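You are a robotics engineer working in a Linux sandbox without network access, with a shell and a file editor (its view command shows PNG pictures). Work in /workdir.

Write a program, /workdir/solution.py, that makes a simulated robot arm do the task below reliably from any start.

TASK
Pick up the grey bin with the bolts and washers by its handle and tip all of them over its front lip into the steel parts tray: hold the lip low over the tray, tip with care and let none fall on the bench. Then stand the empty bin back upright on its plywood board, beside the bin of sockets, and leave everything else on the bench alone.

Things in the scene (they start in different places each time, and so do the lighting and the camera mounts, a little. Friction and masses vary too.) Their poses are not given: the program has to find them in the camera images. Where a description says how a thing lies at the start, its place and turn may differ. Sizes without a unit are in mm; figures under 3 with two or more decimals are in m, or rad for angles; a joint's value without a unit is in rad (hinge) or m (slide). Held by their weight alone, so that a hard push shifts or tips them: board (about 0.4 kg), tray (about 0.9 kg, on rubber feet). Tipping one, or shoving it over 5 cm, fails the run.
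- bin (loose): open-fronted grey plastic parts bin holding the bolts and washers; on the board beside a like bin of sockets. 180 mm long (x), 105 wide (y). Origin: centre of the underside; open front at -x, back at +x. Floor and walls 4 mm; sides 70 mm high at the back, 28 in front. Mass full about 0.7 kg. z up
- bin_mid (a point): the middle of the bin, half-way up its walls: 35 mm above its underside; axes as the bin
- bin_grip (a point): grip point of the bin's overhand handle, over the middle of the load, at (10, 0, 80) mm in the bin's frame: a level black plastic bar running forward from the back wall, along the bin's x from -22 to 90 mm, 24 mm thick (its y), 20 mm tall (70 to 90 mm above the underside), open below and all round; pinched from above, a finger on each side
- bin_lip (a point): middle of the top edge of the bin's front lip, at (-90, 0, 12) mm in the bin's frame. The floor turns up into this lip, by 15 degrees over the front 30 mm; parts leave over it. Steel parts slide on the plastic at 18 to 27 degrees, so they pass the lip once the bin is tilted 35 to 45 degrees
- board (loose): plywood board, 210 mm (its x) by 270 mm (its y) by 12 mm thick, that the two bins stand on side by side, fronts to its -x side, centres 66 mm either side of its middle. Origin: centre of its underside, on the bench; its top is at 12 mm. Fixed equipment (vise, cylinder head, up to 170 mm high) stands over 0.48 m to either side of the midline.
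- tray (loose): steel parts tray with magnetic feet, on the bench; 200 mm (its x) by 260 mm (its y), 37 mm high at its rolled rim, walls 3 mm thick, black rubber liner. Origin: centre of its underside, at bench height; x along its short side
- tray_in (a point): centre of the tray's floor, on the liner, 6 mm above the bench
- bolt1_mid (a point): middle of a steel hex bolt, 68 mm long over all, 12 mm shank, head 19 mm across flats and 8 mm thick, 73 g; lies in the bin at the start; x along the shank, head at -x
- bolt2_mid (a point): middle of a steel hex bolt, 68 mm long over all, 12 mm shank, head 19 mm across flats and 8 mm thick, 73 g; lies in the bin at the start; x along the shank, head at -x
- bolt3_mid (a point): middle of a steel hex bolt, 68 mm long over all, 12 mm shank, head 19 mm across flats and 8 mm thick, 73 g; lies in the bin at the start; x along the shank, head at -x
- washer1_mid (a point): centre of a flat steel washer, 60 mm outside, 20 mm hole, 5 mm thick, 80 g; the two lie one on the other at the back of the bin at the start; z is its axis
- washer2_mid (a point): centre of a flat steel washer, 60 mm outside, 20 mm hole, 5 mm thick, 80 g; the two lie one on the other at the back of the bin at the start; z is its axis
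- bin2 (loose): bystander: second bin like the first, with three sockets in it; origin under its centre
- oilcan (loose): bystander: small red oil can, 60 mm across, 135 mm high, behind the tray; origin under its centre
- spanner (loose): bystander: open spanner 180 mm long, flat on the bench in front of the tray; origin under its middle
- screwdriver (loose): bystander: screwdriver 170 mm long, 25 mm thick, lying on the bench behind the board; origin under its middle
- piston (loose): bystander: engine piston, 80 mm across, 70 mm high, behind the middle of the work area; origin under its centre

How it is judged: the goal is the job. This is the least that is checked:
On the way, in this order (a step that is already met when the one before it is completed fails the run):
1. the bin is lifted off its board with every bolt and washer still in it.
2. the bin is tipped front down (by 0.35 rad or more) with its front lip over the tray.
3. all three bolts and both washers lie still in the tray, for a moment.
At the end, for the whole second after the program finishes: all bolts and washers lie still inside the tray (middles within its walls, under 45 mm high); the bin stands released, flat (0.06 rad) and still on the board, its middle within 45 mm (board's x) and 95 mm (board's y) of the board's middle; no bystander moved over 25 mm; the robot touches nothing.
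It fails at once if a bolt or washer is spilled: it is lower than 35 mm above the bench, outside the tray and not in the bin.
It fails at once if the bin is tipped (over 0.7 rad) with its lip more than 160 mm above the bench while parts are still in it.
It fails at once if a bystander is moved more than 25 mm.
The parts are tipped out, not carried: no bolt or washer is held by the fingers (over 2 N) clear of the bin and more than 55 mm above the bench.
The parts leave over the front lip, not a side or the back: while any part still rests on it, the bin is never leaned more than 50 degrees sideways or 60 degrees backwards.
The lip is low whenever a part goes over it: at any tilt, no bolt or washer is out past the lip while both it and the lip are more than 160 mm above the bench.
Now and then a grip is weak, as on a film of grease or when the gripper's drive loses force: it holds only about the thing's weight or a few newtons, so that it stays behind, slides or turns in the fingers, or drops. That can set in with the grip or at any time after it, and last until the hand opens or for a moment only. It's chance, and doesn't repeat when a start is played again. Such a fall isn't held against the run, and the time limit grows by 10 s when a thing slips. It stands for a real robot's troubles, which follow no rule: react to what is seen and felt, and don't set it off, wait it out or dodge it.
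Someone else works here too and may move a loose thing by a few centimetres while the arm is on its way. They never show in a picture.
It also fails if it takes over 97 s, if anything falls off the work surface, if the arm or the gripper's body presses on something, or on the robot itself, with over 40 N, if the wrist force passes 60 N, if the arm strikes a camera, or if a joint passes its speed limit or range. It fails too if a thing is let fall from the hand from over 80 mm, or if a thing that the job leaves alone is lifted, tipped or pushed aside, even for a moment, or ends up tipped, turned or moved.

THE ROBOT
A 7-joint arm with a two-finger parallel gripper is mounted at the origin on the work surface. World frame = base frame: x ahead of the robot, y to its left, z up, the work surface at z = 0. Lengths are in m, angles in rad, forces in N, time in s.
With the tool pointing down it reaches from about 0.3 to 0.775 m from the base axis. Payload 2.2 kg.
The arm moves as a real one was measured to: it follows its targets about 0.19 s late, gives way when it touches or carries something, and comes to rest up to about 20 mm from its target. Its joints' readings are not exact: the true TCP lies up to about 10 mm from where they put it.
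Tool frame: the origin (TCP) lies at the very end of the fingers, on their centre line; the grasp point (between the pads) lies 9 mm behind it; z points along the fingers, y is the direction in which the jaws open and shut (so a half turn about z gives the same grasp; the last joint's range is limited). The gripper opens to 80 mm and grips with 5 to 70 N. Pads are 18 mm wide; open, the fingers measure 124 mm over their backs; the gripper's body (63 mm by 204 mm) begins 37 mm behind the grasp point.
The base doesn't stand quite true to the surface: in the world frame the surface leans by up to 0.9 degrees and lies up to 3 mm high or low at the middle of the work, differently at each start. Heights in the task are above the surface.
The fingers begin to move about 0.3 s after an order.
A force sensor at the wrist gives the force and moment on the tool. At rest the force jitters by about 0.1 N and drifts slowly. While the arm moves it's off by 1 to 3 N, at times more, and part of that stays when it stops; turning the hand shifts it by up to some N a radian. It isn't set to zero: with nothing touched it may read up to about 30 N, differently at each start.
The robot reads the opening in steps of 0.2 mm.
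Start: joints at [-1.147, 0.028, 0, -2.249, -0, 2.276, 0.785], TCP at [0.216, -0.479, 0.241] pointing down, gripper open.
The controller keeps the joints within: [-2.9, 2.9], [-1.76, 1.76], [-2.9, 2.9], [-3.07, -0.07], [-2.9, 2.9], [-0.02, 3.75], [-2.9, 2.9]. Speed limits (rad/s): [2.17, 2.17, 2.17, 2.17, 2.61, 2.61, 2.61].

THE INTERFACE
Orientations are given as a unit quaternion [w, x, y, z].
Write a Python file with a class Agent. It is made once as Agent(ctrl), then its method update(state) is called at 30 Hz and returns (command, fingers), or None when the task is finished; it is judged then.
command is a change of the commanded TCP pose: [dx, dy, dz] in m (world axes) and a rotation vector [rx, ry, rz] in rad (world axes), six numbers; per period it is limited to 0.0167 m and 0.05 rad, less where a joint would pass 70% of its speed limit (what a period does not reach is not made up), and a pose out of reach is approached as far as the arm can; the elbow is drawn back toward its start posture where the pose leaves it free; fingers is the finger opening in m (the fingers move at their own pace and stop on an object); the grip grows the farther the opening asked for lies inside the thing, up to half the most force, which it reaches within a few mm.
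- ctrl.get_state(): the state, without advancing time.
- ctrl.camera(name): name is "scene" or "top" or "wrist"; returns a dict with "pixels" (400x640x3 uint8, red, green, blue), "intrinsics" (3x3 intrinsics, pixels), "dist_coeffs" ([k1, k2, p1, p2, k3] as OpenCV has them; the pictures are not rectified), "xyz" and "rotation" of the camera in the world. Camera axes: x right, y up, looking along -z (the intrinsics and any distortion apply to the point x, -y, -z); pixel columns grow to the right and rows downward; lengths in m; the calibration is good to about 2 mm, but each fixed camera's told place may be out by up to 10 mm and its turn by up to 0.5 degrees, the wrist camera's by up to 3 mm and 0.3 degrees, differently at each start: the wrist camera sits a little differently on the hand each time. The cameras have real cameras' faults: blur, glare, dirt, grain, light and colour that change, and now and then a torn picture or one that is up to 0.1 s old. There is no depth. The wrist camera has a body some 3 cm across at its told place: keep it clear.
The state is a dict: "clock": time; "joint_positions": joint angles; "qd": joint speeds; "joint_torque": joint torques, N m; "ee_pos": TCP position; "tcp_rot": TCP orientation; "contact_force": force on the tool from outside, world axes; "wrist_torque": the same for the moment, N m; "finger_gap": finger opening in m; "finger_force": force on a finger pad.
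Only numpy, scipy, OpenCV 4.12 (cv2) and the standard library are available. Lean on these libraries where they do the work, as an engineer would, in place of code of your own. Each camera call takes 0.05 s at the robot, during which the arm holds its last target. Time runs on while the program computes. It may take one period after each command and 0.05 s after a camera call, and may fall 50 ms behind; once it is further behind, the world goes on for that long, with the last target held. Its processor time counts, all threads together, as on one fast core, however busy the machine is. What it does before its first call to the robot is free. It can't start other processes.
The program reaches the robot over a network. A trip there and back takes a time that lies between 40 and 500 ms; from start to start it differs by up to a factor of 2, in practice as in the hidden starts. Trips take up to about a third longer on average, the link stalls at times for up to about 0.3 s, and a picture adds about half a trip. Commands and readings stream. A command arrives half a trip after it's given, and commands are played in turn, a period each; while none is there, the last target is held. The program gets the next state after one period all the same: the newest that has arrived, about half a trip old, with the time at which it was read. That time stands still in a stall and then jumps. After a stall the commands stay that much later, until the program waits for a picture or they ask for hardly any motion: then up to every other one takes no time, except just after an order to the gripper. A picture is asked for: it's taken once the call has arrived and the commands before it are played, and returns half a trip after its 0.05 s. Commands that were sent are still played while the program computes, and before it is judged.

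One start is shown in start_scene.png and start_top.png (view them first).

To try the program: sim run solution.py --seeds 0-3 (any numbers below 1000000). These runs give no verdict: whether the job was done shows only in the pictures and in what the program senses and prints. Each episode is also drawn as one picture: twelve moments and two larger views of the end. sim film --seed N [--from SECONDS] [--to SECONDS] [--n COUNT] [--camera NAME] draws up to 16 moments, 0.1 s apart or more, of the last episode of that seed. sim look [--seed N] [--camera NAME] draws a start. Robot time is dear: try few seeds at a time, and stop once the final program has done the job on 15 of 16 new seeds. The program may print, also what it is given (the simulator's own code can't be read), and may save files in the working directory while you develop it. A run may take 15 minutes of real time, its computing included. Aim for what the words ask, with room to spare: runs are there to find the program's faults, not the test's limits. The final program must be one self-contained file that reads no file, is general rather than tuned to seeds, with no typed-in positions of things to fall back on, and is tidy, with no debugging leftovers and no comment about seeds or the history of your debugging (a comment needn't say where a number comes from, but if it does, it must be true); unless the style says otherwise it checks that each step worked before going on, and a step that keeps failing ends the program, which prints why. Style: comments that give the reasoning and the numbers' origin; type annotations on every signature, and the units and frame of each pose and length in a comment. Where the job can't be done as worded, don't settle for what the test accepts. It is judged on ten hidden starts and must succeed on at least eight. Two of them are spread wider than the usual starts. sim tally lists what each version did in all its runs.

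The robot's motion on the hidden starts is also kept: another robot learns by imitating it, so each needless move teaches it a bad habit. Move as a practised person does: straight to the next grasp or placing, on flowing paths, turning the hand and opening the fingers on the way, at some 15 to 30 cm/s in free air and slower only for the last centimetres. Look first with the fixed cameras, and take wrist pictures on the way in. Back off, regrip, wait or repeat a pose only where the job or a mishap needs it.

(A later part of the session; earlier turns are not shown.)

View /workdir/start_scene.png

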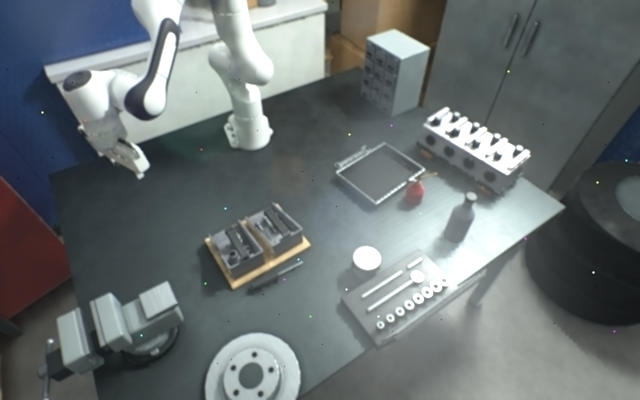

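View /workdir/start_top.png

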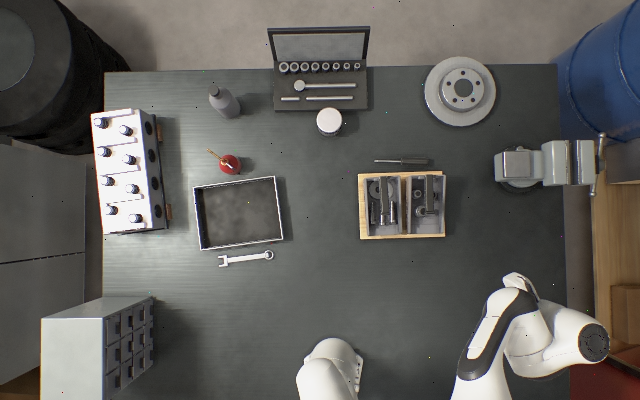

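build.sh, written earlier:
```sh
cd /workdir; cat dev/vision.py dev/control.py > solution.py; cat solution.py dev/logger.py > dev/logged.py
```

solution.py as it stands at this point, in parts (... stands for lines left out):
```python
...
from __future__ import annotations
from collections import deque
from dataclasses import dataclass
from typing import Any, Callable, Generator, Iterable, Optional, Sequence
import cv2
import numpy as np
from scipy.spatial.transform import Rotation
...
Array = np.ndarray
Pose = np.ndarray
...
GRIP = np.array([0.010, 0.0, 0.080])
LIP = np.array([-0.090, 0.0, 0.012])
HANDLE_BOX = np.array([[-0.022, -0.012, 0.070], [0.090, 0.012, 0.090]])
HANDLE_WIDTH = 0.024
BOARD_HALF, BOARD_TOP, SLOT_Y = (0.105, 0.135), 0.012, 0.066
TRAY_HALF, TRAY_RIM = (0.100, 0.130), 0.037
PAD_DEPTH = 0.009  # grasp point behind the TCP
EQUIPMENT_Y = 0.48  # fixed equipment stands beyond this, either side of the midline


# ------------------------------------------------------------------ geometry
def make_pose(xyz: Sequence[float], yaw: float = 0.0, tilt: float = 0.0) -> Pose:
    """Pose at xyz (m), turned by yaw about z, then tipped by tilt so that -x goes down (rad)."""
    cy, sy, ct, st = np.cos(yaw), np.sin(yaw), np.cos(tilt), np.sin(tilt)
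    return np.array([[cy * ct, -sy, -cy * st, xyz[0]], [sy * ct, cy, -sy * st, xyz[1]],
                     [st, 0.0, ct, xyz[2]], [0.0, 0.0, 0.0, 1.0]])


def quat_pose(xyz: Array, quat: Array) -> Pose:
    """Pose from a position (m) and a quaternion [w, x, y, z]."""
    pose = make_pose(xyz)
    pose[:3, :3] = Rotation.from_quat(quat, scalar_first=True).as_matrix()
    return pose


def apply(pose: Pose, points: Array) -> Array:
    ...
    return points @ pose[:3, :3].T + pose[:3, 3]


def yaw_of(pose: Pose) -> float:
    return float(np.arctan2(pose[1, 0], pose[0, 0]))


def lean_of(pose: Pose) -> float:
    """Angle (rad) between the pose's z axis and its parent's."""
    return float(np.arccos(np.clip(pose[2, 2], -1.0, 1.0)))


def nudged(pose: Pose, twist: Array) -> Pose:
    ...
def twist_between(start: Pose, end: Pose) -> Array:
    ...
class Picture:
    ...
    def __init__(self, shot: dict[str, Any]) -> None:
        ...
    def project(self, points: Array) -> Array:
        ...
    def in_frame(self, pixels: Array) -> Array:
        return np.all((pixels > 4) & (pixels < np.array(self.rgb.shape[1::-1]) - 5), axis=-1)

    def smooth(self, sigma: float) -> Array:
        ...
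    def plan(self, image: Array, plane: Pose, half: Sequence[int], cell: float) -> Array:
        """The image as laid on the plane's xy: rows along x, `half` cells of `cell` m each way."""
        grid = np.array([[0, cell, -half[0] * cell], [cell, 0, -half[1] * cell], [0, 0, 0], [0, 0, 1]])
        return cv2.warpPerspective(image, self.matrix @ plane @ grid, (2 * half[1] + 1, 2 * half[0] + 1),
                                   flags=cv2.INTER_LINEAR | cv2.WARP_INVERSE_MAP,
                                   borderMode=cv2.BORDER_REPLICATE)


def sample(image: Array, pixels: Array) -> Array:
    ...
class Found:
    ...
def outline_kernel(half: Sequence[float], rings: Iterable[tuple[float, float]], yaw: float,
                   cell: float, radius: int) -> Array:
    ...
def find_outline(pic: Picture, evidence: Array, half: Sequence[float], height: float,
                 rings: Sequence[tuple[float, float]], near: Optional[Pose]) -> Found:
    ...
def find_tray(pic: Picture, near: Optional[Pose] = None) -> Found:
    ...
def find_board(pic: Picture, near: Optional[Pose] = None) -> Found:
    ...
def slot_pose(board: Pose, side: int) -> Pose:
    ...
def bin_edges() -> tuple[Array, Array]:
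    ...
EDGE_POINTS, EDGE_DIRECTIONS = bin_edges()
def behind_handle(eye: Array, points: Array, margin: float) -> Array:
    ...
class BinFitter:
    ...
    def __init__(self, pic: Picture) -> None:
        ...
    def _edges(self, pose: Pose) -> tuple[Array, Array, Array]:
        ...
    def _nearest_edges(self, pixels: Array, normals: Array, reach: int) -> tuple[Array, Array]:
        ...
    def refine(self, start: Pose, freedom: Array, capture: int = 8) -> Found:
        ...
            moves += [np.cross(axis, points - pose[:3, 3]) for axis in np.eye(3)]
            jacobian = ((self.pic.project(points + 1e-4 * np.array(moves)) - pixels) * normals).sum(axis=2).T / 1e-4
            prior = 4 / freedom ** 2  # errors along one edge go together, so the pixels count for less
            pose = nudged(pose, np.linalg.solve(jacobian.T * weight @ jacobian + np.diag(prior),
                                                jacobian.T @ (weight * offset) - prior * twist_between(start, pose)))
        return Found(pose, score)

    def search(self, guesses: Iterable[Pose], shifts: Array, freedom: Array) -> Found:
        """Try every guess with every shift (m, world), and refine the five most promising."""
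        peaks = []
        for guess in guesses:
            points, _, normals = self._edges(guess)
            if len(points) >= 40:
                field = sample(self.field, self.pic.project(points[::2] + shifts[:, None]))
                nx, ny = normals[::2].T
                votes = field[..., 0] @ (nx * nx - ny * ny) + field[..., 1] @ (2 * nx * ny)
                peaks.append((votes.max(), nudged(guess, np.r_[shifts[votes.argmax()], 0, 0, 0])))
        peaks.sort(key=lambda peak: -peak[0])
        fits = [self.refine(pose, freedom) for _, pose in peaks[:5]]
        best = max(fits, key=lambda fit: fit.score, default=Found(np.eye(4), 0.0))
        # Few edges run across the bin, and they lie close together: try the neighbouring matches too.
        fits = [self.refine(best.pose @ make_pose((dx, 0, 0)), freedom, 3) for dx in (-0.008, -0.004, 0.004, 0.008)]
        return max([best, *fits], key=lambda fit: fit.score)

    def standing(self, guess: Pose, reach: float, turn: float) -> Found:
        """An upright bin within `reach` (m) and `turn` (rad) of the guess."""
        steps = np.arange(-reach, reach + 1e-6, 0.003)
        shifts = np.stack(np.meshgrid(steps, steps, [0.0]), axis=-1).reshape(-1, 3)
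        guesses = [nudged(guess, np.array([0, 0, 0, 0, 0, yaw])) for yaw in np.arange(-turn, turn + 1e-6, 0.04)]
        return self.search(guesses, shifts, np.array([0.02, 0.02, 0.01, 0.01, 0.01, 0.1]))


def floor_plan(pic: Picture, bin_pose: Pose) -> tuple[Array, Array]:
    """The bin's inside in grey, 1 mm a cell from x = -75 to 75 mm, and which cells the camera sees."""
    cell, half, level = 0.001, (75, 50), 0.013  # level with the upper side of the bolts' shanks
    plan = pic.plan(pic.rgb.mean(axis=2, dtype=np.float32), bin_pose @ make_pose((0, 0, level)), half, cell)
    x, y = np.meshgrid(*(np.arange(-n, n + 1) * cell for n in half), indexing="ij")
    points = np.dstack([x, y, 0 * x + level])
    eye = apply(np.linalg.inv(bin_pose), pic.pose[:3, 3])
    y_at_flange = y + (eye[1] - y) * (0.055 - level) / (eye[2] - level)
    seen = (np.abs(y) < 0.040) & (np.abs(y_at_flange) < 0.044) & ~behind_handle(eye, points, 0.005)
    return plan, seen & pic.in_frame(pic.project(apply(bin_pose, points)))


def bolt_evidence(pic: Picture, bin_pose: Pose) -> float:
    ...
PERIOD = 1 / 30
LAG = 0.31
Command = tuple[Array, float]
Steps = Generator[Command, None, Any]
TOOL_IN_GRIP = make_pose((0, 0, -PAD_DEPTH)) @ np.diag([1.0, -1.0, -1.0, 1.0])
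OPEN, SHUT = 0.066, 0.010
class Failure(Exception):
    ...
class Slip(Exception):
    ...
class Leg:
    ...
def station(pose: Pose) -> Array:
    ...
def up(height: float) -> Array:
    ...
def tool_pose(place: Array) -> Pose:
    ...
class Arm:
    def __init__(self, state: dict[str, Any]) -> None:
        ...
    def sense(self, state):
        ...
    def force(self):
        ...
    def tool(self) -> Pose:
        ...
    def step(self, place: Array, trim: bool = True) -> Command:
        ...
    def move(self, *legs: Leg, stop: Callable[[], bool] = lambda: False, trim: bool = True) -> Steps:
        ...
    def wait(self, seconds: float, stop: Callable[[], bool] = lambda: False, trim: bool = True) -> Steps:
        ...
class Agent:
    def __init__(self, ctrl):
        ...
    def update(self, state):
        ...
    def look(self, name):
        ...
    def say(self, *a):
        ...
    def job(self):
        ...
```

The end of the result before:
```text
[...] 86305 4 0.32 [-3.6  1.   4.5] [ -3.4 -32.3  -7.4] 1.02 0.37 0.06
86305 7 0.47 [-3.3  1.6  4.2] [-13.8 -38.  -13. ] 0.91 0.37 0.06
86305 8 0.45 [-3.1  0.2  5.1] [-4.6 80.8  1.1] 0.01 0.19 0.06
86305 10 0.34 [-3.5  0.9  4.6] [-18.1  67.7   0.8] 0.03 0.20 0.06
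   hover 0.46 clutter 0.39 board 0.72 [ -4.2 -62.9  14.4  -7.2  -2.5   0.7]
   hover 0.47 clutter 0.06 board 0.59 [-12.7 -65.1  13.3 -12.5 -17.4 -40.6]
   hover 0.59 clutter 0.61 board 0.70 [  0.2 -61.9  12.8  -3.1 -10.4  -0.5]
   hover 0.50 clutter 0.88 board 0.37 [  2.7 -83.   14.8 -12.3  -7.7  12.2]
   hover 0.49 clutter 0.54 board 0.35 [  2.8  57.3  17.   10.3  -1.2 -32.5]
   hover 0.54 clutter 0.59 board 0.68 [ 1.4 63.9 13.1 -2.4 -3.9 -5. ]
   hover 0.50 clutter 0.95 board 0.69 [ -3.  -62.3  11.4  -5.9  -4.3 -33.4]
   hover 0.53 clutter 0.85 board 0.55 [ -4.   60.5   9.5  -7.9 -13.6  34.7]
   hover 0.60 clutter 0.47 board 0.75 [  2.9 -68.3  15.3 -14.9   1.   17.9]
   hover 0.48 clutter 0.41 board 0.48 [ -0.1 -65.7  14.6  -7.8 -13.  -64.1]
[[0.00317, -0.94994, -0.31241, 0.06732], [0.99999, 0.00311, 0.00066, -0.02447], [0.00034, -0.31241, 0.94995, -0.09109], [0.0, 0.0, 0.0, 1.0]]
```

```bash
cd /workdir; python3 - <<'E'
s=open('dev/vision.py').read()
a=s.index('def make_pose');b=s.index('def quat_pose')
s=s[:a]+'''def make_pose(xyz: Sequence[float], yaw: float = 0.0, tilt: float = 0.0, roll: float = 0.0) -> Pose:
    """Pose at xyz (m), turned about z, tilted so that -x goes down, then rolled about x (rad)."""
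    pose = np.eye(4)
    pose[:3, :3] = Rotation.from_euler("ZYX", (yaw, -tilt, roll)).as_matrix()
    pose[:3, 3] = xyz
    return pose


'''+s[b:]
s=s.replace('''def lean_of''','''def tilt_of(pose: Pose) -> float:
    return float(np.arcsin(np.clip(pose[2, 0], -1.0, 1.0)))


def gap_between(a: Pose, b: Pose) -> float:
    """Level distance (m) between two poses."""
    return float(np.linalg.norm(a[:2, 3] - b[:2, 3]))


def lean_of''')
s=s.replace('''        return np.all((pixels > 4) & (pixels < np.array(self.rgb.shape[1::-1]) - 5), axis=-1)
''','''        """Which pixels show the scene; the fingers fill the wrist picture's lowest quarter, except at the left."""
        share = pixels / self.rgb.shape[1::-1]
        return np.all((share > 0.01) & (share < 0.99), axis=-1) & ~np.all(share > (0.35, 0.76), axis=-1)
''')
s=s.replace('''    def halved''','''    def seen_from(self, frame: Pose) -> Picture:
        """The same picture with `frame` in the place of the world."""
        return Picture(self.rgb, self.k, np.linalg.inv(frame) @ self.pose)

    def halved''')
a=s.index('    def between_fingers');b=s.index('def floor_plan')
s=s[:a].rstrip()+'''


def grid(*axes: Array) -> Array:
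    """Every combination of the axes' values, one to a row."""
    return np.stack(np.meshgrid(*axes), axis=-1).reshape(-1, len(axes))


def spread(reach: float, step: float) -> Array:
    return step * np.arange(-round(reach / step), round(reach / step) + 1)


def about_grip(yaw: float, tilt: float, roll: float) -> Pose:
    """A turn (rad) of the bin about its grip point, in its own frame."""
    return make_pose(GRIP, yaw, tilt, roll) @ make_pose(-GRIP)


def find_standing_bin(pic: Picture, guess: Pose, reach: float = 0.06) -> Found:
    """An upright bin within `reach` (m) and 0.28 rad of the guess."""
    guesses = [guess @ about_grip(yaw, 0, 0) for yaw in spread(0.28, 0.04)]
    shifts = grid(spread(reach, 0.003), spread(reach, 0.003), np.zeros(1))
    return BinFitter(pic).search(guesses, shifts, np.array([0.02, 0.02, 0.01, 0.01, 0.01, 0.1]))


def find_fallen_bin(pic: Picture, guess: Pose, other_bin: Pose) -> Found:
    """A bin that fell near the guess, and may be propped on the tray's rim, the board or the parts."""
    turns = grid(spread(0.6, 0.1), spread(0.3, 0.15), spread(0.2, 0.2))
    guesses = [make_pose((0, 0, 0.08 * np.hypot(*turn[1:]))) @ guess @ about_grip(*turn) for turn in turns]
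    shifts = grid(spread(0.09, 0.006), spread(0.09, 0.006), np.zeros(1))
    shifts = shifts[np.linalg.norm(shifts[:, :2] + guess[:2, 3] - other_bin[:2, 3], axis=1) > 0.06]
    freedom = np.array([0.02, 0.02, 0.03, 0.1, 0.1, 0.1])
    return BinFitter(pic).refine(BinFitter(pic.halved()).search(guesses, shifts, freedom, 25).pose, freedom, 4)


def find_held_bin(pic: Picture, nominal: Pose) -> Found:
    """The bin's pose in the frame of `nominal`, a perfect grip: the pads let it slide and pitch only."""
    guesses = [about_grip(0, tilt, 0) for tilt in spread(0.6, 0.05)]
    shifts = grid(spread(0.03, 0.003), spread(0.002, 0.002), np.arange(-0.015, 0.010, 0.003))
    fitter = BinFitter(pic.seen_from(nominal).halved())  # from so close, half the pixels are plenty
    return fitter.search(guesses, shifts, np.array([0.01, 0.004, 0.01, 0.008, 0.1, 0.008]))


'''+s[b:]
s=s.replace("shifts: Array, freedom: Array) -> Found:","shifts: Array, freedom: Array, keep: int = 5) -> Found:").replace("peaks[:5]","peaks[:keep]").replace("refine the five most","refine the `keep` most")
s=s.replace("grid = np.array([[0, cell","cells = np.array([[0, cell").replace("plane @ grid,","plane @ cells,")
open('dev/vision.py','w').write(s)
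E
cat > dev/control.py <<'E'


# -------------------------------------------------------------------- motion
# A Place is where the hand would have the bin's grip point in a perfect grip:
# [x, y, z (m, world), yaw, tilt, roll (rad, as in make_pose)].
Place = np.ndarray
State = dict[str, Any]
Command = tuple[Array, float]
Steps = Generator[Command, None, Any]

PERIOD = 1 / 30
LAG = 0.31  # s from sending a target to reading the arm there: its 0.19 s and a trip over the link
RAMP = 0.6  # s to speed up or slow down: under 1 m/s2, so that the parts stay where they lie
TOOL_IN_GRIP = make_pose((0, 0, -PAD_DEPTH)) @ np.diag([1.0, -1.0, -1.0, 1.0])


def place_of(bin_pose: Pose) -> Place:
    yaw, pitch, roll = Rotation.from_matrix(bin_pose[:3, :3]).as_euler("ZYX")
    return np.r_[apply(bin_pose, GRIP), yaw, -pitch, roll]


def bin_at(place: Place) -> Pose:
    return make_pose(place[:3], *place[3:]) @ make_pose(-GRIP)


def tool_at(place: Place) -> Pose:
    return make_pose(place[:3], *place[3:]) @ TOOL_IN_GRIP


def raised(place: Place, height: float) -> Place:
    return place + (0, 0, height, 0, 0, 0)


def levelled(place: Place) -> Place:
    return place * (1, 1, 1, 1, 0, 0)


@dataclass
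class Leg:
    """A straight move that starts `blend` s before the one before it ends, which rounds the corner."""
    to: Place
    speed: float = 0.28  # m/s at most
    tip_rate: float = 0.6  # rad/s at most; the wrist joints turn up to 2.5 times as fast as the hand tips
    blend: float = RAMP


class Arm:
    """Turns places into commands, and trims away the arm's sag and friction as it goes."""

    def __init__(self, state: State) -> None:
        self.forces: deque[Array] = deque(maxlen=4)
        self.sense(state)
        self.place = place_of(self.nominal_bin)  # where it is told to be
        self.sent = self.tool  # the sum of the commands so far
        self.trim = np.zeros(6)  # twist (m, rad; world) added to the target
        self.fingers: float = state["finger_gap"]
        self.history = deque([(state["clock"] - 1, *self.place)], maxlen=40)

    def sense(self, state: State) -> None:
        self.state = state
        self.forces.append(np.asarray(state["contact_force"]))

    @property
    def push(self) -> float:
        """Upward force on the tool (N), smoothed; the sensor's offset is still in it."""
        return float(np.mean(self.forces, axis=0)[2])

    @property
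    def tool(self) -> Pose:
        return quat_pose(self.state["ee_pos"], self.state["tcp_rot"])

    @property
    def nominal_bin(self) -> Pose:
        """Where a perfectly gripped bin would be now."""
        return self.tool @ np.linalg.inv(make_pose(GRIP) @ TOOL_IN_GRIP)

    def step(self, place: Place, trim: bool) -> Command:
        now = self.state["clock"]
        self.history.append((now, *place))
        if trim:
            times, *columns = np.array(self.history).T
            early, due, late = np.array([np.interp(now - LAG + spread(0.15, 0.15), times, c) for c in columns]).T
            # The lag is known only roughly, so the error is believed only while the target is slow.
            pace = np.linalg.norm((late - early) / 0.3 / np.repeat([0.04, 0.2], 3))
            self.trim += 1.2 * PERIOD / (1 + pace ** 2) * twist_between(self.tool, tool_at(due))
            self.trim = np.clip(self.trim, *np.repeat([[-0.03, -0.08], [0.03, 0.08]], 3, axis=1))
        self.place = place
        command = twist_between(self.sent, nudged(tool_at(place), self.trim))
        command /= max(1.0, np.linalg.norm(command[:3]) / 0.015, np.linalg.norm(command[3:]) / 0.045)
        self.sent = nudged(self.sent, command)
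        return command, self.fingers

    def path(self, legs: Sequence[Leg]) -> Array:
        """A place for each period: the legs' bell-ended speed profiles, overlapped and summed."""
        moves, last = np.zeros((0, 6)), self.place
        for leg in legs:
            change, last = leg.to - last, leg.to
            cruise = max(np.linalg.norm(change[:3]) / leg.speed, abs(change[3]) / 0.9,
                         np.linalg.norm(change[4:]) / leg.tip_rate, PERIOD)
            profile = np.convolve(np.ones(int(np.ceil(cruise / PERIOD))), np.hanning(round(RAMP / PERIOD) + 2)[1:-1])
            start = max(len(moves) - round(leg.blend / PERIOD), 0)
            moves = np.vstack([moves, np.zeros((max(start + len(profile) - len(moves), 0), 6))])
            moves[start:start + len(profile)] += np.outer(profile / profile.sum(), change)
        return self.place + np.cumsum(moves, axis=0)

    def follow(self, places: Iterable[Place], until: Optional[Callable[[], bool]], trim: bool) -> Steps:
        for place in places:
            if until is not None and until():
                return True
            yield self.step(place, trim)
        return False

    def move(self, *legs: Leg, until: Optional[Callable[[], bool]] = None, trim: bool = True) -> Steps:
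        """Run the legs; returns whether `until` cut them short. Do not trim while in contact."""
        return self.follow(self.path(legs), until, trim)

    def wait(self, seconds: float, until: Optional[Callable[[], bool]] = None, trim: bool = True) -> Steps:
        return self.follow([self.place] * round(seconds / PERIOD), until, trim)


# ------------------------------------------------------------------- the job
OPEN = 0.066  # m: 21 mm to spare each side of the handle
SHUT = 0.010  # m: far enough inside the handle for the full grip
LOOK_HEIGHT = 0.125  # m above the grip point, from where the wrist camera sees the whole bin
CARRY_HEIGHT = 0.215  # m of the grip point over the bench: the underside clears the other bin by 33 mm
FULL_TILT = 1.05  # rad; the bin creeps back about 0.1 in the fingers, which leaves 54 degrees
SURE_TILT = 0.85  # rad: past the 45 degrees at which the last part leaves
GOOD_FIT = 0.27  # edge score below which a fit of the bin is not trusted
TRIES = 5


class Failure(Exception):
    """The job cannot go on."""


class Mishap(Exception):
    """A step went wrong; letting go and gripping anew may mend it."""


class Agent:
    def __init__(self, ctrl: Any) -> None:
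        self.ctrl = ctrl
        self.arm = Arm(ctrl.get_state())
        self.steps = self.job()
        self.held = np.eye(4)  # the bin in the frame of a perfectly gripped one
        self.emptied = False

    def update(self, state: State) -> Optional[Command]:
        self.arm.sense(state)
        try:
            return next(self.steps, None)
        except Failure as why:
            self.say(f"Giving up: {why}")
            return None

    def say(self, text: str) -> None:
        print(f"{self.arm.state['clock']:5.1f} s  {text}")

    def look(self, camera: str) -> Picture:
        return Picture.of(self.ctrl.camera(camera))

    def job(self) -> Steps:
        self.survey()
        bin_pose = yield from self.approach()
        for _ in range(TRIES):
            try:
                yield from self.grip(bin_pose)
                if not self.emptied:
                    yield from self.carry_to_tray()
                    yield from self.pour()
                yield from self.put_back()
            except Mishap as what:
                self.say(f"Mishap: {what}")
            bin_pose, pic = yield from self.let_go()
            self.say(f"DBG end clutter {clutter(pic, bin_pose):.2f} {twist_between(self.home, bin_pose)}")
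            if self.emptied and clutter(pic, bin_pose) > 0.2:
                self.say("Something is still in the bin.")
                self.emptied = False
            offset = np.linalg.inv(self.home) @ bin_pose
            if self.emptied and np.abs(offset[:2, 3]).max() < 0.02 and lean_of(bin_pose) < 0.06:
                self.say("Done: the empty bin stands on its board.")
                return
        raise Failure(f"the job is not done after {TRIES} grips")

    def survey(self) -> None:
        for _ in range(TRIES):
            top = self.look("top")
            board, tray = find_board(top), find_tray(top)
            if board.score > 0.25 and tray.score > 0.55 and gap_between(board.pose, tray.pose) > 0.24:
                break
        else:
            raise Failure("the top camera does not show the board and the tray")
        self.board, self.tray = board.pose, tray.pose
        self.bolts = {side: bolt_evidence(top, slot_pose(self.board, side)) for side in (1, -1)}
        self.say(f"DBG board {board.pose[:2,3]} {board.score:.2f} tray {tray.pose[:2,3]} {tray.score:.2f} {self.bolts}")

    def approach(self) -> Steps:
        self.arm.fingers = OPEN
        side = max(self.bolts, key=self.bolts.__getitem__)
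        guess = slot_pose(self.board, side)
        for _ in range(TRIES):
            yield from self.arm.move(Leg(place_of(guess @ make_pose((0.012, 0, LOOK_HEIGHT)))))
            pic = self.look("wrist")
            found = find_standing_bin(pic, guess)
            bolts = bolt_evidence(pic, found.pose)
            self.say(f"DBG bin {found.score:.2f} bolts {bolts:.2f} {twist_between(guess, found.pose)}")
            if found.score < GOOD_FIT:
                continue
            if bolts > 0.3 or (bolts > 0.15 and self.bolts[side] > 4 * self.bolts[-side]):
                break
            side = -side
            guess = bin_at(levelled(place_of(found.pose))) @ make_pose((0, 2 * side * SLOT_Y, 0))
        else:
            raise Failure("the wrist camera does not show a bin of bolts on the board")
        bin_pose = bin_at(levelled(place_of(found.pose)))
        self.bench = bin_pose[2, 3] - BOARD_TOP
        slot = make_pose((0, 0, self.bench)) @ slot_pose(find_board(pic, self.board).pose, side)
        rough = slot_pose(self.board, side)
        displaced = min(gap_between(bin_pose, slot), gap_between(bin_pose, rough)) > 0.015 and gap_between(slot, rough) < 0.025
        self.say(f"DBG displaced {displaced} {twist_between(slot, bin_pose)}")
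        self.home = slot if displaced else bin_pose
        self.other_bin = self.home @ make_pose((0, -2 * side * SLOT_Y, 0))
        self.side = side
        return bin_pose

    def grip(self, bin_pose: Pose) -> Steps:
        arm = self.arm
        target = raised(place_of(bin_pose), 0.002)
        free = arm.push

        def struck() -> bool:
            return arm.push > free + 8

        if ((yield from arm.move(Leg(place_of(bin_pose @ make_pose((0, 0, 0.035)))), Leg(target, speed=0.08), until=struck))
                or (yield from arm.wait(0.1, until=struck))):
            raise Mishap("a finger met something on the way down")
        arm.fingers = SHUT
        yield from arm.wait(0.15)
        self.unloaded = arm.push
        pic = self.look("wrist")
        arm.sense(self.ctrl.get_state())
        self.camera_mount = np.linalg.inv(arm.nominal_bin) @ pic.pose
        self.held = np.eye(4)
        self.say(f"DBG at grip {twist_between(bin_at(target), arm.nominal_bin)}")
        self.measure_grip(pic)
        if not (yield from arm.wait(1.5, until=lambda: arm.state["finger_force"] > 20, trim=False)):
            raise Mishap("the grip stays weak")
        if abs(arm.state["finger_gap"] - HANDLE_WIDTH) > 0.004:
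            raise Mishap("the fingers are not on the handle")

    def measure_grip(self, pic: Picture) -> Pose:
        nominal = pic.pose @ np.linalg.inv(self.camera_mount)
        found = find_held_bin(pic, nominal)
        self.say(f"DBG held {found.score:.2f} {place_of(found.pose) - place_of(np.eye(4))}")
        if found.score > GOOD_FIT:
            self.held = found.pose
        return nominal @ self.held

    def holding(self, place: Place) -> Place:
        """Where the hand must be for the bin, as it is really held, to be at this place."""
        return place_of(bin_at(place) @ np.linalg.inv(self.held))

    def lost(self) -> bool:
        return self.arm.state["finger_gap"] < HANDLE_WIDTH - 0.006

    def carry(self, *legs: Leg) -> Steps:
        if (yield from self.arm.move(*legs, until=self.lost)):
            raise Mishap("the bin left the fingers")

    def pouring_place(self, height: float, tilt: float) -> Place:
        xy = self.tray[:2, 3]
        bearing = np.arctan2(xy[1], xy[0])
        yaw = np.clip(yaw_of(self.tray) + np.pi / 2, bearing + 1.0, bearing + 1.75)
        back = np.clip(EQUIPMENT_Y - 0.125 - xy[1], 0.015, 0.045)
        return self.holding(np.r_[xy + back * np.array([np.cos(yaw), np.sin(yaw)]), self.bench + height, yaw, tilt, 0])

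    def lift_leg(self) -> Leg:
        here = levelled(self.arm.place)
        return Leg(raised(here, self.bench + CARRY_HEIGHT - here[2]), speed=0.24)

    def carry_to_tray(self) -> Steps:
        yield from self.carry(self.lift_leg(), Leg(self.pouring_place(CARRY_HEIGHT, 0.0), blend=0.7))
        tray = find_tray(self.look("top"), self.tray)
        self.say(f"DBG tray {tray.score:.2f} {twist_between(self.tray, tray.pose)}")
        if gap_between(tray.pose, self.tray) > 0.01:
            second = find_tray(self.look("scene"), self.tray)
            self.say(f"DBG tray2 {second.score:.2f} {twist_between(self.tray, second.pose)}")
            if tray.score > 0.25 and gap_between(tray.pose, second.pose) < 0.03:
                self.tray = tray.pose
        self.measure_grip(self.look("wrist"))

    def pour(self) -> Steps:
        yield from self.carry(Leg(self.pouring_place(0.156, 0.35), speed=0.1, tip_rate=0.45),
                              Leg(self.pouring_place(0.176, FULL_TILT), tip_rate=0.27),
                              Leg(self.pouring_place(0.205, FULL_TILT), speed=0.06))
        for _ in range(3):
            pic = self.look("wrist")
            bin_pose = self.measure_grip(pic)
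            self.say(f"DBG tilt {tilt_of(bin_pose):.2f} bolts {bolt_evidence(pic, bin_pose):.2f}")
            if tilt_of(bin_pose) > SURE_TILT and bolt_evidence(pic, bin_pose) < 0.25:
                self.emptied = True
                return
            if tilt_of(self.held) < -0.35:
                break
            yield from self.carry(Leg(self.pouring_place(0.19, FULL_TILT), tip_rate=0.27))
        self.say("DBG not emptied")
        self.emptied = True

    def put_back(self) -> Steps:
        arm = self.arm
        board = find_board(self.look("top"), self.board)
        self.say(f"DBG board {board.score:.2f} {twist_between(self.board, board.pose)}")
        down = self.holding(place_of(self.home @ make_pose((0, 0.003 * self.side, 0))))
        yield from self.carry(self.lift_leg(), Leg(raised(down, self.bench + CARRY_HEIGHT - down[2]), blend=0.9),
                              Leg(raised(down, 0.014), speed=0.2))

        def landed() -> bool:
            return arm.push > self.unloaded - 0.5

        yield from arm.wait(0.1, trim=False)
        touched = yield from arm.move(Leg(raised(down, -0.025), speed=0.025), until=landed, trim=False)
        self.say(f"DBG down {touched} {twist_between(bin_at(down), arm.nominal_bin)}")

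    def let_go(self) -> Steps:
        arm = self.arm
        last = place_of(arm.nominal_bin @ self.held)
        arm.fingers = OPEN
        yield from arm.wait(1.5, until=lambda: arm.state["finger_gap"] > 0.034, trim=False)
        guess = bin_at(np.r_[last[:2], self.bench + BOARD_TOP + GRIP[2], last[3], 0, 0])
        yield from arm.move(Leg(place_of(guess @ make_pose((0.012, 0, LOOK_HEIGHT)))))
        for _ in range(TRIES):
            pic = self.look("wrist")
            found = find_standing_bin(pic, guess, 0.03)
            self.say(f"DBG refind {found.score:.2f}")
            if found.score < 0.35:
                fallen = find_fallen_bin(pic, guess, self.other_bin)
                self.say(f"DBG fallen {fallen.score:.2f} {place_of(fallen.pose)}")
                found = max(found, fallen, key=lambda f: f.score)
            if found.score > GOOD_FIT and gap_between(found.pose, self.other_bin) > 0.05:
                return found.pose, pic
        raise Failure("the bin is not to be seen with its handle up")
E
sh dev/build.sh; time sim run dev/logged.py --seeds 20-27 > out.txt; grep -v "drawn\|printed" out.txt; tail -3 out.txt
```

```text
seed 20: ran (23.44 s, 0.44 s of it while the program computed)
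  peaks (forces smoothed over 0.04 s; joint_speed as a share of its limit): {'wrist_N': 9.29, 'joint_speed': 0.62}
    id 87053
      0.0 s  DBG board [0.472 0.274] 0.78 tray [ 0.526 -0.284] 0.91 {1: 0.008713237941265106, -1: 0.8586212396621704}
      3.5 s  DBG bin 0.45 bolts 1.63 [ 0.012  0.006  0.002  0.002 -0.017 -0.025]
      3.5 s  DBG displaced False [-0.002  0.004  0.     0.     0.    -0.035]
      5.7 s  DBG at grip [-0.002 -0.003  0.001 -0.012  0.01   0.014]
      5.7 s  DBG held 0.28 [ 0.003  0.003 -0.    -0.002  0.017 -0.006]
      8.9 s  DBG tray 0.21 [-0.05  0.01  0.    0.    0.   -0.17]
      8.9 s  DBG tray2 0.61 [ 0.004  0.004  0.     0.     0.    -0.02 ]
      8.9 s  DBG held 0.42 [-0.     0.001 -0.001 -0.004 -0.018  0.   ]
     13.9 s  DBG held 0.43 [-0.001  0.    -0.001 -0.003 -0.048 -0.002]
     13.9 s  DBG tilt 1.03 bolts 0.01
     13.9 s  DBG board 0.98 [ 0.  0.  0.  0.  0. -0.]
     20.1 s  DBG down True [-0.005 -0.004  0.003 -0.006  0.009  0.01 ]
     21.8 s  DBG refind 0.56
     21.8 s  DBG end clutter 0.05 [-0.    -0.006  0.    -0.001 -0.004  0.01 ]
     21.8 s  Done: the empty bin stands on its board.
seed 21: ran (24.38 s, 0.51 s of it while the program computed)
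  peaks (forces smoothed over 0.04 s; joint_speed as a share of its limit): {'wrist_N': 8.0, 'joint_speed': 0.33}
    id 69655
      0.0 s  DBG board [ 0.434 -0.276] 0.83 tray [0.564 0.336] 0.78 {1: 0.007260060869157314, -1: 0.015108284540474415}
      2.0 s  DBG bin 0.50 bolts 0.94 [-0.003 -0.024  0.009 -0.014  0.004  0.047]
      2.0 s  DBG displaced False [0.004 0.001 0.    0.    0.    0.057]
      4.3 s  DBG at grip [-0.     0.001 -0.001  0.006  0.003 -0.004]
      4.3 s  DBG held 0.30 [-0.     0.002  0.001  0.004 -0.064 -0.001]
      8.5 s  DBG tray 0.46 [ 0.    -0.004  0.     0.     0.    -0.01 ]
      8.5 s  DBG held 0.49 [-0.001 -0.001 -0.    -0.001 -0.006 -0.001]
     13.5 s  DBG held 0.42 [-0.001  0.    -0.001 -0.001 -0.029 -0.001]
     13.5 s  DBG tilt 1.05 bolts 0.01
     13.5 s  DBG board 1.18 [-0.002 -0.006  0.     0.     0.    -0.01 ]
     20.9 s  DBG down True [-0.004  0.005  0.003  0.014  0.002 -0.006]
     22.6 s  DBG refind 0.58
     22.6 s  DBG end clutter 0.05 [-0.003 -0.003  0.    -0.012  0.002  0.004]
     22.6 s  Done: the empty bin stands on its board.
seed 22: ran (24.7 s, 0.45 s of it while the program computed)
  peaks (forces smoothed over 0.04 s; joint_speed as a share of its limit): {'wrist_N': 8.23, 'joint_speed': 0.71}
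    id 92036
      0.0 s  DBG board [0.444 0.19 ] 0.84 tray [ 0.522 -0.21 ] 0.96 {1: 0.44366589188575745, -1: 0.0036515684332698584}
      3.7 s  DBG bin 0.49 bolts 1.74 [ 0.009 -0.003 -0.002 -0.    -0.012 -0.002]
      3.7 s  DBG displaced False [-0.004 -0.003  0.     0.     0.    -0.002]
      6.3 s  DBG at grip [-0.002 -0.003 -0.012 -0.01   0.008  0.01 ]
      6.3 s  DBG held 0.26 [ 0.     0.003  0.012 -0.001  0.003 -0.004]
      9.3 s  DBG tray 0.42 [ 0.002 -0.002  0.     0.     0.    -0.   ]
      9.3 s  DBG held 0.26 [ 0.002 -0.002 -0.014 -0.004 -0.008 -0.   ]
     14.3 s  DBG held 0.42 [ 0.     0.     0.013 -0.002 -0.221 -0.   ]
     14.3 s  DBG tilt 0.86 bolts 0.00
     14.3 s  DBG board 1.08 [ 0.    -0.002  0.     0.     0.    -0.   ]
     20.9 s  DBG down True [-0.006 -0.007  0.003 -0.012  0.007  0.004]
     22.8 s  DBG refind 0.56
     22.8 s  DBG end clutter 0.08 [ 0.002 -0.001  0.     0.005 -0.003 -0.004]
     22.8 s  Done: the empty bin stands on its board.
seed 23: ran (22.72 s, 0.43 s of it while the program computed)
  peaks (forces smoothed over 0.04 s; joint_speed as a share of its limit): {'wrist_N': 8.47, 'joint_speed': 0.42}
    id 44728
      0.0 s  DBG board [ 0.544 -0.21 ] 0.68 tray [0.526 0.154] 0.91 {1: 0.20856952667236328, -1: 0.014174134470522404}
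      2.6 s  DBG bin 0.31 bolts 0.78 [ 0.006 -0.003  0.002 -0.002  0.006 -0.04 ]
      2.6 s  DBG displaced False [-0.002 -0.009  0.     0.     0.    -0.04 ]
      4.8 s  DBG at grip [-0.002 -0.001  0.001  0.002  0.015  0.022]
      4.8 s  DBG held 0.26 [ 0.004  0.002 -0.004 -0.006  0.033 -0.001]
      8.2 s  DBG tray 0.43 [ 0.002 -0.002  0.     0.     0.    -0.01 ]
      8.2 s  DBG held 0.38 [-0.002 -0.     0.006 -0.006  0.015 -0.002]
     13.1 s  DBG held 0.34 [-0.002  0.     0.006  0.001 -0.017 -0.005]
     13.1 s  DBG tilt 1.02 bolts 0.00
     13.1 s  DBG board 0.85 [ 0.002 -0.004  0.     0.     0.     0.01 ]
     19.4 s  DBG down True [-0.008  0.003  0.011  0.013  0.01   0.007]
     21.1 s  DBG refind 0.42
     21.1 s  DBG end clutter 0.07 [-0.004  0.003  0.008 -0.004 -0.002 -0.001]
     21.1 s  Done: the empty bin stands on its board.
seed 24: ran (23.32 s, 0.42 s of it while the program computed)
  peaks (forces smoothed over 0.04 s; joint_speed as a share of its limit): {'wrist_N': 8.32, 'joint_speed': 0.61}
    id 58567
      0.0 s  DBG board [0.58 0.2 ] 0.76 tray [ 0.58  -0.192] 0.96 {1: 0.002614465542137623, -1: 0.5051012635231018}
      3.5 s  DBG bin 0.39 bolts 0.62 [ 0.023 -0.017  0.004  0.002 -0.007  0.047]
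      3.5 s  DBG displaced False [-0.029 -0.035  0.     0.     0.    -0.163]
      5.7 s  DBG at grip [-0.004 -0.003  0.001 -0.016  0.01  -0.005]
      5.7 s  DBG held 0.23 [ 0.002 -0.003 -0.01  -0.002 -0.062  0.   ]
      8.7 s  DBG tray 0.48 [ 0.     0.002  0.     0.     0.    -0.01 ]
      8.7 s  DBG held 0.41 [-0.    -0.001 -0.008  0.001  0.028 -0.012]
     13.6 s  DBG held 0.52 [-0.001  0.003 -0.001 -0.002 -0.009 -0.003]
     13.6 s  DBG tilt 1.03 bolts 0.01
     13.6 s  DBG board 1.06 [0.   0.   0.   0.   0.   0.01]
     19.7 s  DBG down True [-0.005 -0.     0.004  0.005  0.011  0.009]
     21.4 s  DBG refind 0.39
     21.4 s  DBG end clutter 0.04 [ 0.001 -0.004  0.002 -0.001 -0.004  0.004]
     21.4 s  Done: the empty bin stands on its board.
seed 25: ran (23.61 s, 0.48 s of it while the program computed)
  peaks (forces smoothed over 0.04 s; joint_speed as a share of its limit): {'wrist_N': 8.53, 'joint_speed': 0.37}
    id 76271
      0.0 s  DBG board [ 0.432 -0.364] 0.87 tray [0.402 0.23 ] 0.92 {1: 0.04479461535811424, -1: 0.24640287458896637}
      2.1 s  DBG bin 0.53 bolts 0.47 [ 0.004 -0.008  0.007 -0.014 -0.002 -0.025]
      2.1 s  DBG displaced False [-0.     0.009  0.     0.     0.     0.005]
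      4.2 s  DBG at grip [-0.001  0.001  0.001  0.012  0.01   0.001]
      4.2 s  DBG held 0.39 [ 0.     0.    -0.002 -0.001  0.    -0.005]
      8.3 s  DBG tray 0.54 [ 0.002  0.     0.     0.     0.    -0.   ]
      8.3 s  DBG held 0.42 [ 0.     0.001 -0.002 -0.002  0.003  0.001]
     13.3 s  DBG held 0.44 [ 0.     0.003 -0.003  0.001 -0.052 -0.001]
     13.3 s  DBG tilt 0.99 bolts 0.02
     13.3 s  DBG board 1.19 [ 0.    0.    0.    0.    0.   -0.01]
     20.3 s  DBG down True [-0.003  0.008  0.004  0.033  0.002  0.007]
     21.9 s  DBG refind 0.56
     21.9 s  DBG end clutter 0.05 [-0.002 -0.     0.    -0.01   0.001  0.008]
     21.9 s  Done: the empty bin stands on its board.
seed 26: ran (24.1 s, 0.49 s of it while the program computed)
  peaks (forces smoothed over 0.04 s; joint_speed as a share of its limit): {'wrist_N': 8.55, 'joint_speed': 0.38}
    id 84522
      0.0 s  DBG board [ 0.43  -0.338] 0.83 tray [0.526 0.306] 0.86 {1: 0.15552958846092224, -1: 0.03724336251616478}
      2.3 s  DBG bin 0.56 bolts 0.25 [ 0.016 -0.015  0.003 -0.011 -0.002  0.035]
      2.3 s  DBG displaced False [-0.    -0.002  0.     0.     0.     0.065]
      4.6 s  DBG at grip [-0.001  0.002 -0.     0.005  0.003 -0.003]
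      4.6 s  DBG held 0.39 [ 0.001  0.    -0.     0.004 -0.018 -0.005]
      8.4 s  DBG tray 0.45 [ 0.    -0.002  0.     0.     0.    -0.   ]
      8.4 s  DBG held 0.46 [ 0.001  0.001 -0.001  0.    -0.007 -0.005]
     13.3 s  DBG held 0.49 [ 0.     0.001 -0.001 -0.004 -0.019  0.001]
     13.3 s  DBG tilt 1.07 bolts 0.01
     13.3 s  DBG board 0.88 [ 0.    -0.002  0.     0.     0.    -0.   ]
     20.6 s  DBG down True [-0.005  0.006  0.003  0.018  0.005 -0.019]
     22.3 s  DBG refind 0.58
     22.3 s  DBG end clutter 0.03 [-0.003  0.005 -0.    -0.009 -0.003 -0.014]
     22.3 s  Done: the empty bin stands on its board.
seed 27: ran (24.9 s, 0.54 s of it while the program computed)
  peaks (forces smoothed over 0.04 s; joint_speed as a share of its limit): {'wrist_N': 9.12, 'joint_speed': 0.54}
    id 51647
      0.0 s  DBG board [0.524 0.286] 0.64 tray [ 0.524 -0.348] 0.97 {1: 0.004213489592075348, -1: 0.416281521320343}
      3.7 s  DBG bin 0.39 bolts 0.65 [ 0.005 -0.004 -0.005  0.002  0.01   0.021]
      3.7 s  DBG displaced False [-0.002 -0.022  0.     0.     0.     0.011]
      6.1 s  DBG at grip [-0.001 -0.003 -0.001 -0.016  0.009  0.016]
      6.1 s  DBG held 0.22 [-0.001  0.003  0.002 -0.001  0.025 -0.   ]
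      9.5 s  DBG tray 0.33 [ 0.    0.    0.    0.    0.   -0.01]
      9.5 s  DBG held 0.26 [ 0.001 -0.003 -0.015 -0.001 -0.165  0.001]
     14.7 s  DBG held 0.41 [-0.001 -0.001  0.011 -0.    -0.119  0.001]
     14.7 s  DBG tilt 0.96 bolts 0.00
     14.7 s  DBG board 0.90 [0.002 0.002 0.    0.    0.    0.01 ]
     21.1 s  DBG down True [-0.006 -0.002  0.012 -0.005  0.007  0.003]
     23.0 s  DBG refind 0.48
     23.0 s  DBG end clutter 0.04 [ 0.    -0.008  0.004 -0.007  0.002 -0.021]
     23.0 s  Done: the empty bin stands on its board.
8 run
seed 26 drawn, picture: /workdir/pics/film_40_26.png
seed 27 drawn, picture: /workdir/pics/film_40_27.png
8 run

real	1m35.161s
user	0m0.017s
sys	0m0.008s
```

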